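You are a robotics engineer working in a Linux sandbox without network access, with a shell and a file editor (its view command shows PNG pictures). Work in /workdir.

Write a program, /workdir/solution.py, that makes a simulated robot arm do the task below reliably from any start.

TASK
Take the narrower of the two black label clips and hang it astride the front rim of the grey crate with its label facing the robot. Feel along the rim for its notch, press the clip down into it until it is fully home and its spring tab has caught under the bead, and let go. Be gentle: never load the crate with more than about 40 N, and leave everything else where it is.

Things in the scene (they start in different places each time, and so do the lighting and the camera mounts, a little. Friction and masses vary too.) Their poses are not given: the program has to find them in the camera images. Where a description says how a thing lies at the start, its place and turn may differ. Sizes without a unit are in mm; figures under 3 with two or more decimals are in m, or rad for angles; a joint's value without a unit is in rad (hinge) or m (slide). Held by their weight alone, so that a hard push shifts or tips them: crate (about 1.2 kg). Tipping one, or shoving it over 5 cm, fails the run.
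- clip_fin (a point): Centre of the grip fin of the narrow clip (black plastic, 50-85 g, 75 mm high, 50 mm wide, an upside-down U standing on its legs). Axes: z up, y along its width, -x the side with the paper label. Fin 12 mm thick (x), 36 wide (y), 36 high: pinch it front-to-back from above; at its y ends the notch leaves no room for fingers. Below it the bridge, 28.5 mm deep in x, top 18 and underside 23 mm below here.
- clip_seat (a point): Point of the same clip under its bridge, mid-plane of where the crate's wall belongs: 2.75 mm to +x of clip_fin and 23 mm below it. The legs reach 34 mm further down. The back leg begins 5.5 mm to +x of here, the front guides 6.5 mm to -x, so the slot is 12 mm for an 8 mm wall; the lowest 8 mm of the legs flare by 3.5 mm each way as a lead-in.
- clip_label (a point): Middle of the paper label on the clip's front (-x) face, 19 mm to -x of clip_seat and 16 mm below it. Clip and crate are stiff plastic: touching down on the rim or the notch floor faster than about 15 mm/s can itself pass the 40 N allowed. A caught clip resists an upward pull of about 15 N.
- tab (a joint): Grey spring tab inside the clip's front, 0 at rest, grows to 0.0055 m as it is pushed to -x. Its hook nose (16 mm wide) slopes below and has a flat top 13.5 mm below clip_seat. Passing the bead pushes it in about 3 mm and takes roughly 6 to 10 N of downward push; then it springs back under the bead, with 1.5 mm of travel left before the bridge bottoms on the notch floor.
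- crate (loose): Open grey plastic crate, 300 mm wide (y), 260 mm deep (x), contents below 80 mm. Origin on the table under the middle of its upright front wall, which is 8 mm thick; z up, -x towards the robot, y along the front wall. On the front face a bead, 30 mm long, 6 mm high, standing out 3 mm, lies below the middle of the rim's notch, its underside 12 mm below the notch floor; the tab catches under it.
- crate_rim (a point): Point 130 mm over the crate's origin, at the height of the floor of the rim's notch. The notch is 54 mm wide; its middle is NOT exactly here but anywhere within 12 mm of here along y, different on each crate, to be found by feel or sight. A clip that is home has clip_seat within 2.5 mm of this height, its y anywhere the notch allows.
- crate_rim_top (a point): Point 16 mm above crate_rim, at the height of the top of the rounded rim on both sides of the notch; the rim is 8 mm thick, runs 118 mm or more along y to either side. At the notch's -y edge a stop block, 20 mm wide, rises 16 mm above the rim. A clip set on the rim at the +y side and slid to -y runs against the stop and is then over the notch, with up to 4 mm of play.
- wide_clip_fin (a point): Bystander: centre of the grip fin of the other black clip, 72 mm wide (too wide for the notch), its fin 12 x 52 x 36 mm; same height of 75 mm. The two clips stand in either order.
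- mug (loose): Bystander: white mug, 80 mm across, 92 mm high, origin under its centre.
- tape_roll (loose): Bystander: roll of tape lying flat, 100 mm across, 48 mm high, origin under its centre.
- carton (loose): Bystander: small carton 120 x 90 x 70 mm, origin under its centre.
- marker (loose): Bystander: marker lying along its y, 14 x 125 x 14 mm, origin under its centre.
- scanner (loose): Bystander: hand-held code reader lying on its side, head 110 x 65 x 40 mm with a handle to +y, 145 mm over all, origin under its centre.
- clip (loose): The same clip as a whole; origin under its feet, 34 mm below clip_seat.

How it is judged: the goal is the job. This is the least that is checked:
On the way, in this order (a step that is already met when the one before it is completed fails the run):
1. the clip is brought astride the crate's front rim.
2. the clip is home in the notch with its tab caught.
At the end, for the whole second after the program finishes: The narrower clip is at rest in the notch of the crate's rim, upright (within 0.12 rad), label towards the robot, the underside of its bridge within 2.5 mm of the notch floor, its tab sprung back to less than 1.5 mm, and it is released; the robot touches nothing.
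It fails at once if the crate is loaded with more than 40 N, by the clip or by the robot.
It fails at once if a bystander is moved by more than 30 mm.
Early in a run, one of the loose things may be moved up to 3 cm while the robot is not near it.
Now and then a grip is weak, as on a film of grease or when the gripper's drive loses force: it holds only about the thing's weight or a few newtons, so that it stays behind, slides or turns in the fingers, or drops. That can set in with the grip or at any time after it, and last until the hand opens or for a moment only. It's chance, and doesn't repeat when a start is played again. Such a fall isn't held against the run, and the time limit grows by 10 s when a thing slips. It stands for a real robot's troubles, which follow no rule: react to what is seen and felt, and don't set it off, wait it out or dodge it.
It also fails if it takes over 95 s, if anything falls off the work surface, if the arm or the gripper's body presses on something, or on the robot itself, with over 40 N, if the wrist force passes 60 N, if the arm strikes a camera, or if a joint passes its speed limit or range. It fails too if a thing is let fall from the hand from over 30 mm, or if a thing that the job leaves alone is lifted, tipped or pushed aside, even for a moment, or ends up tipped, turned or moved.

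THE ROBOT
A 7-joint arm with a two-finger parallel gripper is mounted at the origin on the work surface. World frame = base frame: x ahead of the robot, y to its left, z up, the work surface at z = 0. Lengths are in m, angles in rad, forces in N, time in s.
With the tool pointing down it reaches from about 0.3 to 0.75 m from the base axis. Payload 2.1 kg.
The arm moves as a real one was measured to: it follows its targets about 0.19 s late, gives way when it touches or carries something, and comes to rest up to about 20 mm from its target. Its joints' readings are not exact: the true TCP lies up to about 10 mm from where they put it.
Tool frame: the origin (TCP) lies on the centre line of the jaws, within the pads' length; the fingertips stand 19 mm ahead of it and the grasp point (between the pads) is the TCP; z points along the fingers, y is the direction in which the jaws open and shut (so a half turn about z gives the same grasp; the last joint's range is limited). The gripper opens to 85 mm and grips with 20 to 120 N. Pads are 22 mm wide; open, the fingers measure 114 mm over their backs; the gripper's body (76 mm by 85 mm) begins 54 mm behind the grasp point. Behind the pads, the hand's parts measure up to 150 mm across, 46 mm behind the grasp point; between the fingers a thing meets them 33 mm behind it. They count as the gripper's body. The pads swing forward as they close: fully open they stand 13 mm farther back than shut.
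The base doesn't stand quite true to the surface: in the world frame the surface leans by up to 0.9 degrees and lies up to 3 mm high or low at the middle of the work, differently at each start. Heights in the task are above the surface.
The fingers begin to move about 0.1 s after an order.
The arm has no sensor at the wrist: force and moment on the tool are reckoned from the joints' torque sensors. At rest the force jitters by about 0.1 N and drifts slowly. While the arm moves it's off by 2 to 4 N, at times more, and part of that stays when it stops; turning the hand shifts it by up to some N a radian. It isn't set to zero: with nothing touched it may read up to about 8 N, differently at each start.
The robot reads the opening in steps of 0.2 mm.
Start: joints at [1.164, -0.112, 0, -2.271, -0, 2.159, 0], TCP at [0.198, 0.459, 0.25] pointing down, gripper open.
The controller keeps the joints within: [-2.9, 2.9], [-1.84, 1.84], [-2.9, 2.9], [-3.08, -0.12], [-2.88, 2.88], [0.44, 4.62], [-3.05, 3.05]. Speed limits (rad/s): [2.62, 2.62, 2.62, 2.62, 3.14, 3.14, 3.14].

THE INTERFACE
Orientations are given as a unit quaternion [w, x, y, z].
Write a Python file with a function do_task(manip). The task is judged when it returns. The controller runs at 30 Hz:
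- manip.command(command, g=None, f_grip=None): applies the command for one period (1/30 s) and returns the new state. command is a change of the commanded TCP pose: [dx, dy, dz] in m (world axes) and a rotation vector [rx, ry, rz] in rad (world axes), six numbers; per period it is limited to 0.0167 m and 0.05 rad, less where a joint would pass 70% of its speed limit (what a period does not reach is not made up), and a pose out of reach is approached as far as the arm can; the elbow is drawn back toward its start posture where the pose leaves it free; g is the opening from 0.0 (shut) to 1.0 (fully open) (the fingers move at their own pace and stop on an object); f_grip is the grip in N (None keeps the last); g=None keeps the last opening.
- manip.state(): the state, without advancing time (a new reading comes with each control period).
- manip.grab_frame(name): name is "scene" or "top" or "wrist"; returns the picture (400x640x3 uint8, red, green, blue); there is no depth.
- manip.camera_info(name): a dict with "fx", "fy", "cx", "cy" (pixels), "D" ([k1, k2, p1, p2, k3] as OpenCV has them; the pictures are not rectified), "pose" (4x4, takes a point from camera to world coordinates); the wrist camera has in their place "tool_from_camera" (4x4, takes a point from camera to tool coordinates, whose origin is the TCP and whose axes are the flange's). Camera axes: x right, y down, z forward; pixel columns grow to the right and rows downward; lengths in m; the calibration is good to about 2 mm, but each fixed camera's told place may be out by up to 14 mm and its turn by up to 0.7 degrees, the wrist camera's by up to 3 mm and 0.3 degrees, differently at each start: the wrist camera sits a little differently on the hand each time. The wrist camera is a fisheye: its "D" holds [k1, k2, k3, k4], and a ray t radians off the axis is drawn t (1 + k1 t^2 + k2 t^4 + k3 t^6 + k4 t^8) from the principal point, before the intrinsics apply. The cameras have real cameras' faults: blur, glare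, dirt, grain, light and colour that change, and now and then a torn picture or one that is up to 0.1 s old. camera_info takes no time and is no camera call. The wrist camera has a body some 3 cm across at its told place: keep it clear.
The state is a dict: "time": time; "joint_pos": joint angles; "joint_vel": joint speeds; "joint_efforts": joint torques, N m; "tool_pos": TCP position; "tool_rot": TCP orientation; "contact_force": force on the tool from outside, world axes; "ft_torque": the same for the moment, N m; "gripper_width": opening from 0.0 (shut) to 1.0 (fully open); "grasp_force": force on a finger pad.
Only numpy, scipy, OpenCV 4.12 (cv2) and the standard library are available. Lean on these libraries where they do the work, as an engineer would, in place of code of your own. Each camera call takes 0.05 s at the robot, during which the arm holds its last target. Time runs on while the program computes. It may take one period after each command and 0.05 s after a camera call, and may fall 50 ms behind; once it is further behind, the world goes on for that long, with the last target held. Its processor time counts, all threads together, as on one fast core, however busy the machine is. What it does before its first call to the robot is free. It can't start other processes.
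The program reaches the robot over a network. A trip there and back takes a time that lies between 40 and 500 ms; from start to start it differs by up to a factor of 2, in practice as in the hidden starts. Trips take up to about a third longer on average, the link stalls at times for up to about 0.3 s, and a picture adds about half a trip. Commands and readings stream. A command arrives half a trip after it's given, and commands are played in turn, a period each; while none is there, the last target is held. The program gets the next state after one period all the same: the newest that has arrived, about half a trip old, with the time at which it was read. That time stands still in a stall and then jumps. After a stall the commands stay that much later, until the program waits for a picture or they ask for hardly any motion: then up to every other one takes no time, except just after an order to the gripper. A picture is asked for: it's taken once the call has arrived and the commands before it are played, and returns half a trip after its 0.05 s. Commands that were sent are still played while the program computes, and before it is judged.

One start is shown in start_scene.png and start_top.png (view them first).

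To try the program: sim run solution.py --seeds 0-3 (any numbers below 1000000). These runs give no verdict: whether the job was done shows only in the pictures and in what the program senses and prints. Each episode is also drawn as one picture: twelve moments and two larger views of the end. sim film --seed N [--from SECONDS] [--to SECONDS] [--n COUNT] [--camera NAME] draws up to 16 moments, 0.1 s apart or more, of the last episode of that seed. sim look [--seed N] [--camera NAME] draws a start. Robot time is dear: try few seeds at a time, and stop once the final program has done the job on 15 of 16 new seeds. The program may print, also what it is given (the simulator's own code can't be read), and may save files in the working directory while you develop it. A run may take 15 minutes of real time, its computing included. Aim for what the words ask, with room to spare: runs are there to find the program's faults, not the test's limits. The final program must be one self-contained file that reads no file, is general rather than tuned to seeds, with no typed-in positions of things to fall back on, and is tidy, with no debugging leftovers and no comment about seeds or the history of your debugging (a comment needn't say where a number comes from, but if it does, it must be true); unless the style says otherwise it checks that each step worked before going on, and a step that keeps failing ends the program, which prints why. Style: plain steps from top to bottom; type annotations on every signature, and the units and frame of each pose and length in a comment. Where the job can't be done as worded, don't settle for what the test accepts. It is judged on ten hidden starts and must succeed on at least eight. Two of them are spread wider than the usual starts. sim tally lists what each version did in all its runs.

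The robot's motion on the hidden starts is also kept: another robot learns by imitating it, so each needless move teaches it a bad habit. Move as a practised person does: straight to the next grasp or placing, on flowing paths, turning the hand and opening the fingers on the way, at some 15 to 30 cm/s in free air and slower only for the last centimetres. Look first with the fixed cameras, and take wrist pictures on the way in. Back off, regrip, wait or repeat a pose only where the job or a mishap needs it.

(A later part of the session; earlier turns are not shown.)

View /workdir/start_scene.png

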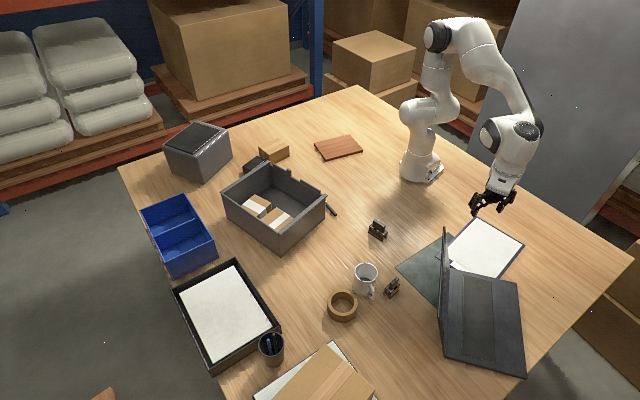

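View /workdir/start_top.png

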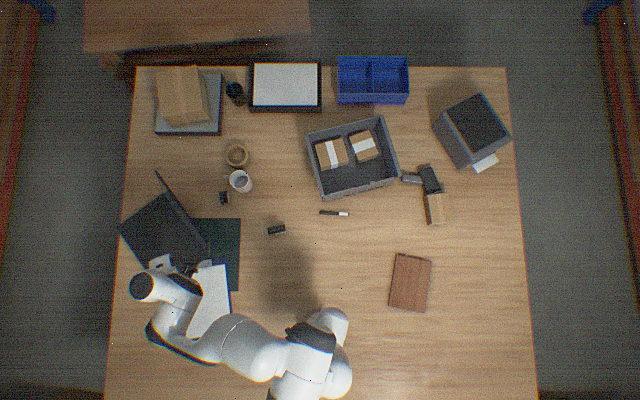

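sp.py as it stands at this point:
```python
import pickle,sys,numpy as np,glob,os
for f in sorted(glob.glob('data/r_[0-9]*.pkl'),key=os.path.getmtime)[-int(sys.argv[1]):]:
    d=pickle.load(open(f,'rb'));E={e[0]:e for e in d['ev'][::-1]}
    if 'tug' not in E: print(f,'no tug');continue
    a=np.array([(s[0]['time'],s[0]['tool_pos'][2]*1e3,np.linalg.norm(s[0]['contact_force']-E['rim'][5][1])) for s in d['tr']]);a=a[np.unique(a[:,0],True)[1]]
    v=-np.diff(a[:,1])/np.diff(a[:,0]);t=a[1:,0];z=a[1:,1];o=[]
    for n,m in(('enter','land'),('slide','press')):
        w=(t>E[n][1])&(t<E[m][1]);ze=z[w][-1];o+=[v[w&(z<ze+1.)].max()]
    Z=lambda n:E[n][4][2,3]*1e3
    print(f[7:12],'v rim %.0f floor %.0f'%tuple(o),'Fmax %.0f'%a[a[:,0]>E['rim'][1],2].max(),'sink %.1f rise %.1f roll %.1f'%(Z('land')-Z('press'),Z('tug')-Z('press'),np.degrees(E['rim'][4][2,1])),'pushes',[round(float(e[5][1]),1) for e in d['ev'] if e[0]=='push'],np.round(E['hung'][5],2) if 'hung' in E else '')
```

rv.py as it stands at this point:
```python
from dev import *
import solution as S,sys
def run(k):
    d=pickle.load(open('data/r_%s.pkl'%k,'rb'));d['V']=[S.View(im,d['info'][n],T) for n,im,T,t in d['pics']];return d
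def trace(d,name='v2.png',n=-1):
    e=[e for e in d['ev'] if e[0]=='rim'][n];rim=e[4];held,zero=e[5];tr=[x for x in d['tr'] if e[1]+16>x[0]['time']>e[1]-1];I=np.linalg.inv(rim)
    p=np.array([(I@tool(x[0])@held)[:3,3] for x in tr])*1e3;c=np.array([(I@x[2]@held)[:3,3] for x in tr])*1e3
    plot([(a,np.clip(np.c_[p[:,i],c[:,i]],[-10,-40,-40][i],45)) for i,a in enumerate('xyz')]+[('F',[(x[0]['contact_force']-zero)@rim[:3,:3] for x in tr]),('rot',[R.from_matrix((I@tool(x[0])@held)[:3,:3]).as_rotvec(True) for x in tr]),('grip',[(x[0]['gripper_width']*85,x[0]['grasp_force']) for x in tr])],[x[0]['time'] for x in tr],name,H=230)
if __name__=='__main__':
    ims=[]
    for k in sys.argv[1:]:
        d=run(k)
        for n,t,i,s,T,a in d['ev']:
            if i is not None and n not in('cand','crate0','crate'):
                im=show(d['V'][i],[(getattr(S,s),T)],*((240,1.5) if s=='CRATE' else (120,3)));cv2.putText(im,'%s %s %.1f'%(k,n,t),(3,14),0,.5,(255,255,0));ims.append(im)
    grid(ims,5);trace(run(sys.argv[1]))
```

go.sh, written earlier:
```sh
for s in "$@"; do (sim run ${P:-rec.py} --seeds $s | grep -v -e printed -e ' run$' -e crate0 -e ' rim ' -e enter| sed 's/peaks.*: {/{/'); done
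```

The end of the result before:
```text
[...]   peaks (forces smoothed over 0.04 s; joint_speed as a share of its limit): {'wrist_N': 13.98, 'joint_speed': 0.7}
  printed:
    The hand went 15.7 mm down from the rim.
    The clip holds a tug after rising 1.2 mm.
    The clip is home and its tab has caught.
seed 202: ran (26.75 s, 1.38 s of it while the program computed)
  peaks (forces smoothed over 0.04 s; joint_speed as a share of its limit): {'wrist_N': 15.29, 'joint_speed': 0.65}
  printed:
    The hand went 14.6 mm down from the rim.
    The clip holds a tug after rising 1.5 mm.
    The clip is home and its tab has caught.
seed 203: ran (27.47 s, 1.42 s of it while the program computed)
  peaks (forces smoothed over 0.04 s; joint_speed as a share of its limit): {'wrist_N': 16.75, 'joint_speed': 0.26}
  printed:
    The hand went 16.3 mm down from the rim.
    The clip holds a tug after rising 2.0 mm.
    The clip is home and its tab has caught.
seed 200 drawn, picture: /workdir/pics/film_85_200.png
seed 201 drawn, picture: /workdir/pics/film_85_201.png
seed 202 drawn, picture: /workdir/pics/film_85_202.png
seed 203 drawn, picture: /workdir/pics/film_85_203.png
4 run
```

```bash
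cd /workdir && export OPENBLAS_NUM_THREADS=1; bash go.sh 200-201; python3 sp.py 2; python3 - <<'E'
import pickle,glob,os,numpy as np
np.set_printoptions(suppress=True,precision=2,linewidth=200)
for f in sorted(glob.glob('data/r_[0-9]*.pkl'),key=os.path.getmtime)[-2:]:
    d=pickle.load(open(f,'rb'));v=np.array([s[0]['joint_vel'] for s in d['tr']]);t=np.array([s[0]['time'] for s in d['tr']])
    print(f,abs(v).max(0),t[abs(v).argmax(0)],'trim',abs(np.array([s[3] for s in d['tr']])).max(0)*1e3)
E
```

View /workdir/pics/film_85_200.png

```text
seed 200: ran (26.02 s, 1.48 s of it while the program computed)
  {'wrist_N': 15.04, 'joint_speed': 0.46}
    key 29325
     3.91 spot   425.7 248.1 33.9 | -86.5 0.1 0.0 | 0.62 wide 0.31
     3.91 label  424.5 252.7 35.8 | 91.4 -0.2 -0.0 | 0.36 1.06
     5.28 hover  427.0 246.7 37.3 | -87.1 -0.1 0.1 | 0.67
     6.92 grip   -3.0 0.5 32.2 | 89.9 0.2 179.9 | 10.85 60.01
    10.57 notch  470.4 -143.6 148.3 | 5.0 -1.2 -0.4 | 0.61 6.51
    10.66 held   389.1 -125.6 218.5 | 3.0 -0.0 0.3 | 0.38 -1.18 1.85 1.22 feet 0.11
    15.25 land   -0.4 9.5 0.8 | 0.0 0.0 0.0 | 0.74 -0.42 2.56 0.39 0.16 -8.15
    16.32 slide  -1.0 1.2 -1.6 | 0.0 0.0 0.0 | 1.74 1.66 0.78 1.20 -6.25 -8.29
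    21.52 press  -0.6 1.1 -14.0 | 0.0 0.0 0.0 | -2.53 2.16 10.48 -0.34 0.23 -20.46
    The hand went 14.9 mm down from the rim.
    22.52 tug    -0.5 0.7 -12.8 | 0.0 0.0 0.0 | -0.32 1.24 -2.84 -0.11 0.38 15.24
    The clip holds a tug after rising 1.3 mm.
    24.68 hung   468.9 -143.4 136.3 | 5.0 0.0 0.0 | 0.28 0.23
    The clip is home and its tab has caught.
seed 201: ran (26.62 s, 1.42 s of it while the program computed)
  {'wrist_N': 13.6, 'joint_speed': 0.7}
    key 92885
     3.73 spot   472.3 385.8 33.9 | -21.3 0.0 0.0 | 0.55 wide 0.39
     6.46 hover  456.4 388.5 34.1 | -21.6 0.1 -0.0 | 0.63
     8.22 grip   -2.3 -0.4 34.2 | 89.5 -10.2 -175.2 | 11.02 60.53
    11.25 notch  631.6 -16.6 147.3 | 4.0 -0.9 -0.1 | 0.69 5.84
    11.32 held   558.3 26.4 219.7 | 1.5 -0.3 0.2 | 0.49 0.84 1.18 -2.44 feet 0.08
    16.32 land   -1.7 11.9 -2.1 | 0.0 0.0 0.0 | -1.21 1.79 2.59 1.67 -2.26 -8.66
    17.52 slide  -2.9 5.7 -4.1 | 0.0 0.0 0.0 | -1.64 3.72 3.36 2.93 -10.39 -10.13
    21.99 press  -2.9 3.8 -17.9 | 0.0 0.0 0.0 | -2.72 -0.12 10.35 -0.08 1.69 -22.27
    The hand went 15.9 mm down from the rim.
    23.16 tug    -2.6 3.7 -16.6 | 0.0 0.0 0.0 | -1.26 0.52 -2.76 -0.33 0.06 17.71
    The clip holds a tug after rising 1.3 mm.
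    25.23 hung   628.5 -18.2 135.3 | 4.0 0.0 0.0 | 0.61 0.44
    The clip is home and its tab has caught.
29325 v rim 9 floor 6 Fmax 16 sink 14.9 rise 1.3 roll -1.4 pushes [1.3, 1.1, 2.4, 1.2, 2.5, 0.3, 0.5, 0.0, 0.1] [0.28 0.23]
92885 v rim 12 floor 15 Fmax 15 sink 15.9 rise 1.3 roll -0.3 pushes [2.3, 0.7, 0.9, 0.8, 1.1, 2.7, 0.3, 0.0] [0.61 0.44]
data/r_29325.pkl [0.46 0.63 0.36 0.57 0.23 0.68 1.43] [2.67 7.78 8.96 2.19 8.76 7.72 9.12] trim [ 5.3   3.85  4.92 14.39 23.8  23.78]
data/r_92885.pkl [0.34 0.8  0.67 0.67 1.18 0.64 2.19] [10.26  3.04  2.91  2.17  3.01  9.03  2.98] trim [ 5.91  3.    4.17 16.06 26.44 26.01]
```

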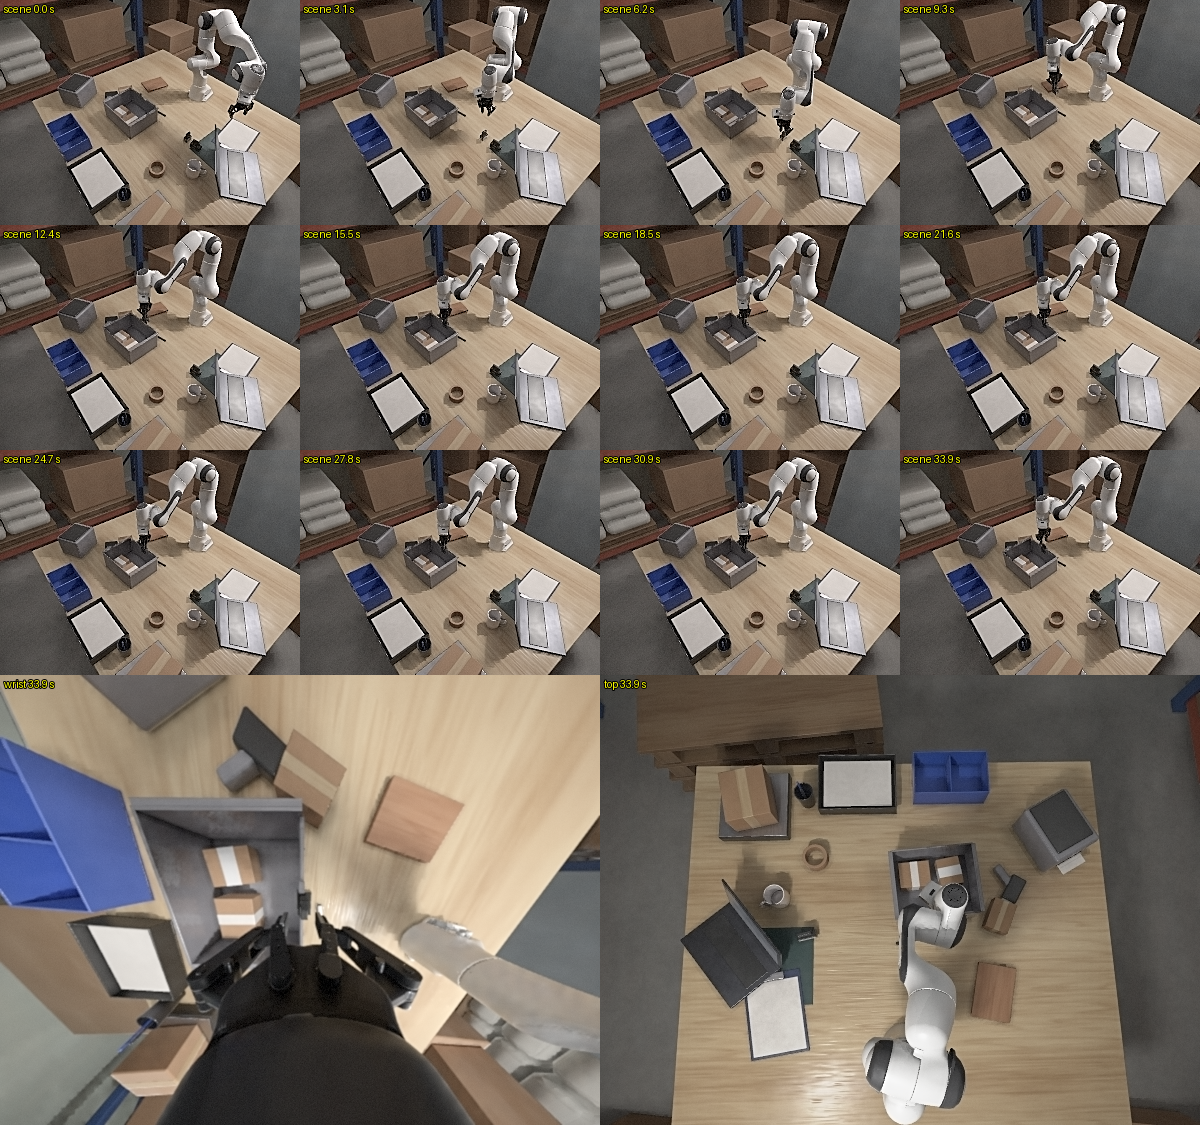

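```bash
cd /workdir; sim run solution.py --seeds 204-209 | grep -v -e printed | sed 's/peaks.*: {/{/'
```

```text
seed 204: ran (39.75 s, 1.51 s of it while the program computed)
  {'wrist_N': 17.55, 'joint_speed': 0.45}
    The hand went 9.6 mm down from the rim.
    The clip holds a tug after rising 1.2 mm.
    The clip is home and its tab has caught.
seed 205: ran (27.48 s, 1.38 s of it while the program computed)
  {'wrist_N': 14.49, 'joint_speed': 0.39}
    The hand went 15.9 mm down from the rim.
    The clip holds a tug after rising 1.3 mm.
    The clip is home and its tab has caught.
seed 206: ran (25.28 s, 1.42 s of it while the program computed)
  {'wrist_N': 15.25, 'joint_speed': 0.51}
    The hand went 14.0 mm down from the rim.
    The clip holds a tug after rising 0.8 mm.
    The clip is home and its tab has caught.
seed 207: ran (25.5 s, 1.43 s of it while the program computed)
  {'wrist_N': 15.2, 'joint_speed': 0.28}
    The hand went 16.2 mm down from the rim.
    The clip holds a tug after rising 1.9 mm.
    The clip is home and its tab has caught.
seed 208: ran (24.93 s, 1.42 s of it while the program computed)
  {'wrist_N': 13.24, 'joint_speed': 0.7}
    The hand went 15.5 mm down from the rim.
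    The clip holds a tug after rising 1.8 mm.
    The clip is home and its tab has caught.
seed 209: ran (42.18 s, 1.61 s of it while the program computed)
  {'wrist_N': 15.45, 'joint_speed': 0.45}
    The hand went 0.7 mm down from the rim.
    The hand went 18.8 mm down from the rim.
    The clip holds a tug after rising 2.9 mm.
    The clip is home and its tab has caught.
seed 204 drawn, picture: /workdir/pics/film_93_204.png
seed 205 drawn, picture: /workdir/pics/film_93_205.png
seed 206 drawn, picture: /workdir/pics/film_93_206.png
seed 207 drawn, picture: /workdir/pics/film_93_207.png
seed 208 drawn, picture: /workdir/pics/film_93_208.png
seed 209 drawn, picture: /workdir/pics/film_93_209.png
6 run
```

```bash
cd /workdir; export OPENBLAS_NUM_THREADS=1; sim film --seed 209 --from 8 --to 42 --n 16 --camera wrist; sim film --seed 204 --from 8 --to 39.7 --n 16 --camera wrist; python3 - <<'E'
import cv2,glob,numpy as np
rows=[]
for s in (209,204):
    im=cv2.imread(sorted(glob.glob('pics/part_*_%d.png'%s))[-1]);h,w=im.shape[0]//4,im.shape[1]//4
    T=[cv2.resize(im[i*h+85:i*h+155,j*w+125:j*w+180],None,fx=4,fy=4,interpolation=cv2.INTER_CUBIC) for i in range(4) for j in range(4)]
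    rows+=[np.hstack(T[:8]),np.hstack(T[8:])]
cv2.imwrite('v.png',(255*(np.vstack(rows)/255)**.7).astype('u1'))
E
bash go.sh 204 209; python3 sp.py 2
```

View /workdir/v.png

```text
picture: /workdir/pics/part_3_209.png
picture: /workdir/pics/part_4_204.png
seed 204: ran (25.92 s, 1.34 s of it while the program computed)
  {'wrist_N': 14.76, 'joint_speed': 0.3}
    key 42632
     3.73 spot   392.6 351.5 34.2 | 117.3 0.1 -0.1 | 0.35 wide 0.28
     3.73 label  388.3 337.0 49.7 | 119.5 0.5 -0.0 | 0.44 2.26
     5.13 hover  394.9 351.0 37.3 | 121.2 -0.0 -0.1 | 0.66
     6.78 grip   -3.3 -3.6 35.0 | -90.5 -3.9 -173.8 | 11.02 60.40
    10.22 notch  605.8 -116.1 151.0 | -8.6 -1.0 -0.1 | 0.55 -10.73
    10.29 held   544.4 -122.4 217.7 | -8.0 -0.2 0.1 | 0.49 -0.66 2.62 -1.77 feet 0.18
    15.29 land   -0.1 11.0 -3.6 | 0.0 0.0 0.0 | -1.74 0.53 2.66 0.17 -1.59 -7.90
    16.58 slide  -0.7 2.3 -5.7 | 0.0 0.0 0.0 | -1.78 2.14 1.97 -0.11 -8.89 -7.98
    21.28 press  -0.8 3.9 -19.7 | 0.0 0.0 0.0 | -4.00 0.17 10.56 -1.12 -1.70 -22.64
    The hand went 16.2 mm down from the rim.
    22.42 tug    -0.5 4.3 -17.7 | 0.0 0.0 0.0 | -2.77 -0.26 -3.20 -1.14 -0.39 16.48
    The clip holds a tug after rising 2.0 mm.
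    24.57 hung   605.4 -110.0 139.0 | -8.6 0.0 0.0 | 0.49 0.41
    The clip is home and its tab has caught.
seed 209: ran (25.87 s, 1.66 s of it while the program computed)
  {'wrist_N': 7.49, 'joint_speed': 0.28}
    key 52021
     4.03 spot   510.5 327.1 34.0 | -48.9 0.0 0.0 | 0.37 wide 0.28
     4.03 label  504.6 332.6 37.0 | 130.6 -0.0 -0.0 | 0.41 1.06
     5.28 hover  510.0 339.5 33.2 | -41.1 0.2 0.0 | 0.35
     7.08 grip   -2.8 -1.4 31.6 | 88.3 -3.6 -177.0 | 11.19 55.58
    10.68 notch  623.1 -206.1 152.6 | -15.8 -0.4 -0.3 | 0.48 -4.71
    10.75 held   569.8 -158.0 217.7 | -16.8 -0.2 -0.1 | 0.13 1.32 -1.27 0.12 feet 2.47
    15.60 notch  623.0 -207.4 152.8 | -16.0 -0.4 -0.4 | 0.49 -5.90
    15.68 held   572.7 -157.6 213.0 | -15.2 0.4 -1.2 | 0.13 -0.18 1.53 7.90 feet 1.45
    20.77 notch  623.2 -206.4 152.4 | -16.1 -0.5 -0.4 | 0.49 -4.82
    20.84 held   574.9 -160.7 213.5 | -14.7 0.5 -1.0 | 0.13 -0.68 1.11 8.04 feet 1.49
    Attempt 1: the clip does not go down over the rim.
    Giving up for the reason above.
42632 v rim 10 floor 9 Fmax 16 sink 16.2 rise 2.0 roll -0.0 pushes [1.4, 0.8, 1.1, 2.8, 3.3, 0.3, 0.6, 0.7, 0.0] [0.49 0.41]
data/r_52021.pkl no tug
```

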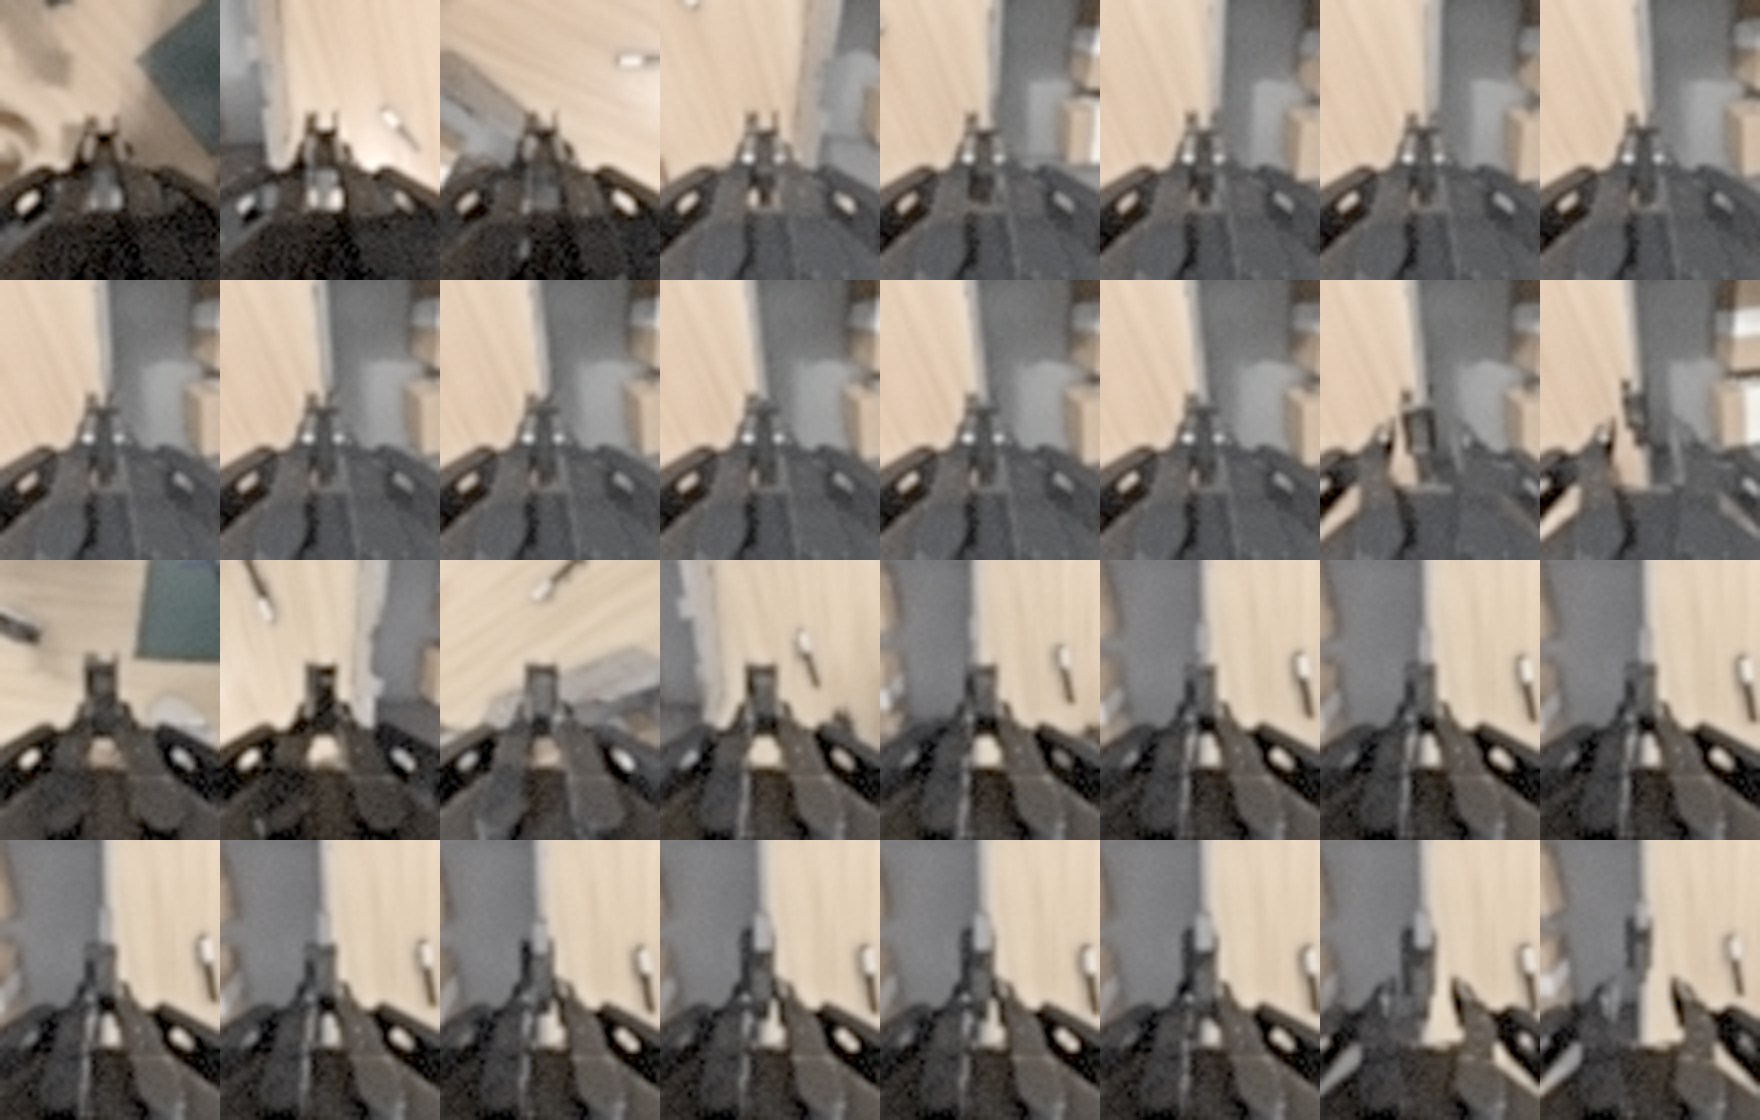

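```bash
cd /workdir; export OPENBLAS_NUM_THREADS=1; cp data/r_52021.pkl data/r_bad209.pkl; python3 - <<'E'
from rv import *
ims=[]
for k in ('bad209','42632'):
    d=run(k);a=[];b=[]
    for n,t,i,s,T,x in d['ev']:
        if n=='cand':print(k,T[:3,3],np.degrees(S.yaw_of(T)),x)
    for n,t,i,s,T,x in [next(e for e in d['ev'] if e[0]==m) for m in('cand','spot','hover','held')]:
        v=d['V'][i];a.append(show(v,[(getattr(S,s),T)],110,4));u,w=v.project(T[:3,3]).astype(int)
        b.append(cv2.resize((255*(v.image[w-55:w+55,u-55:u+55]/255)**.6).astype('u1'),(440,440),interpolation=cv2.INTER_CUBIC))
    ims+=a+b
grid(ims,4)
E
cat t6.py
```

View /workdir/v.png

```text
bad209 [0.514 0.346 0.034] 150.0 (np.float64(3.973562240600586), np.float32(2.040043), np.float32(1.77242))
bad209 [0.482 0.198 0.034] -15.000000000000046 (np.float64(3.492753028869629), np.float32(1.7203329), np.float32(1.9335191))
42632 [0.402 0.354 0.034] 119.99999999999999 (np.float64(3.8794946670532227), np.float32(1.8126082), np.float32(1.6411725))
42632 [0.434 0.158 0.034] -15.000000000000046 (np.float64(3.4450438022613525), np.float32(1.8038713), np.float32(2.0668864))
from rv import *
from solution import *
def L(n,v,s,T,*a):
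    if n!='crate':print('  ',n,T[:3,3].round(3),round(np.degrees(S.yaw_of(T))),[x if isinstance(x,str) else round(float(x),2) for x in a])
S.LOG=L
class A:
    def __init__(s,v):s.v=v
    def look(s,frames=1):return s.v
S.LOOKS=((1,-1),)
for k in sys.argv[1:] or [f[7:12] for f in sorted(glob.glob('data/r_*'))]:
    d=run(k);gs=[e[4] for e in d['ev'] if e[0]=='cand'];print(k);n=0
    for e in d['ev']:
        v=e[2] is not None and d['V'][e[2]]
        if e[0]=='spot': c=identify_clip(v,min(gs,key=lambda g:norm(g[:2,3]-e[4][:2,3])),0)
        if e[0]=='hover' and n<2: n+=1;T=e[4].copy();T[2,3]=.034;measure_clip(A(v),level(T))
        if e[0]=='crate': measure_rim(A(v),level(e[4])@pose(.146*Z))
        if e[0]=='held': measure_hold(v,nudged(inv(v.tool)@e[4],-MM*np.array(e[5][1:4])))
```

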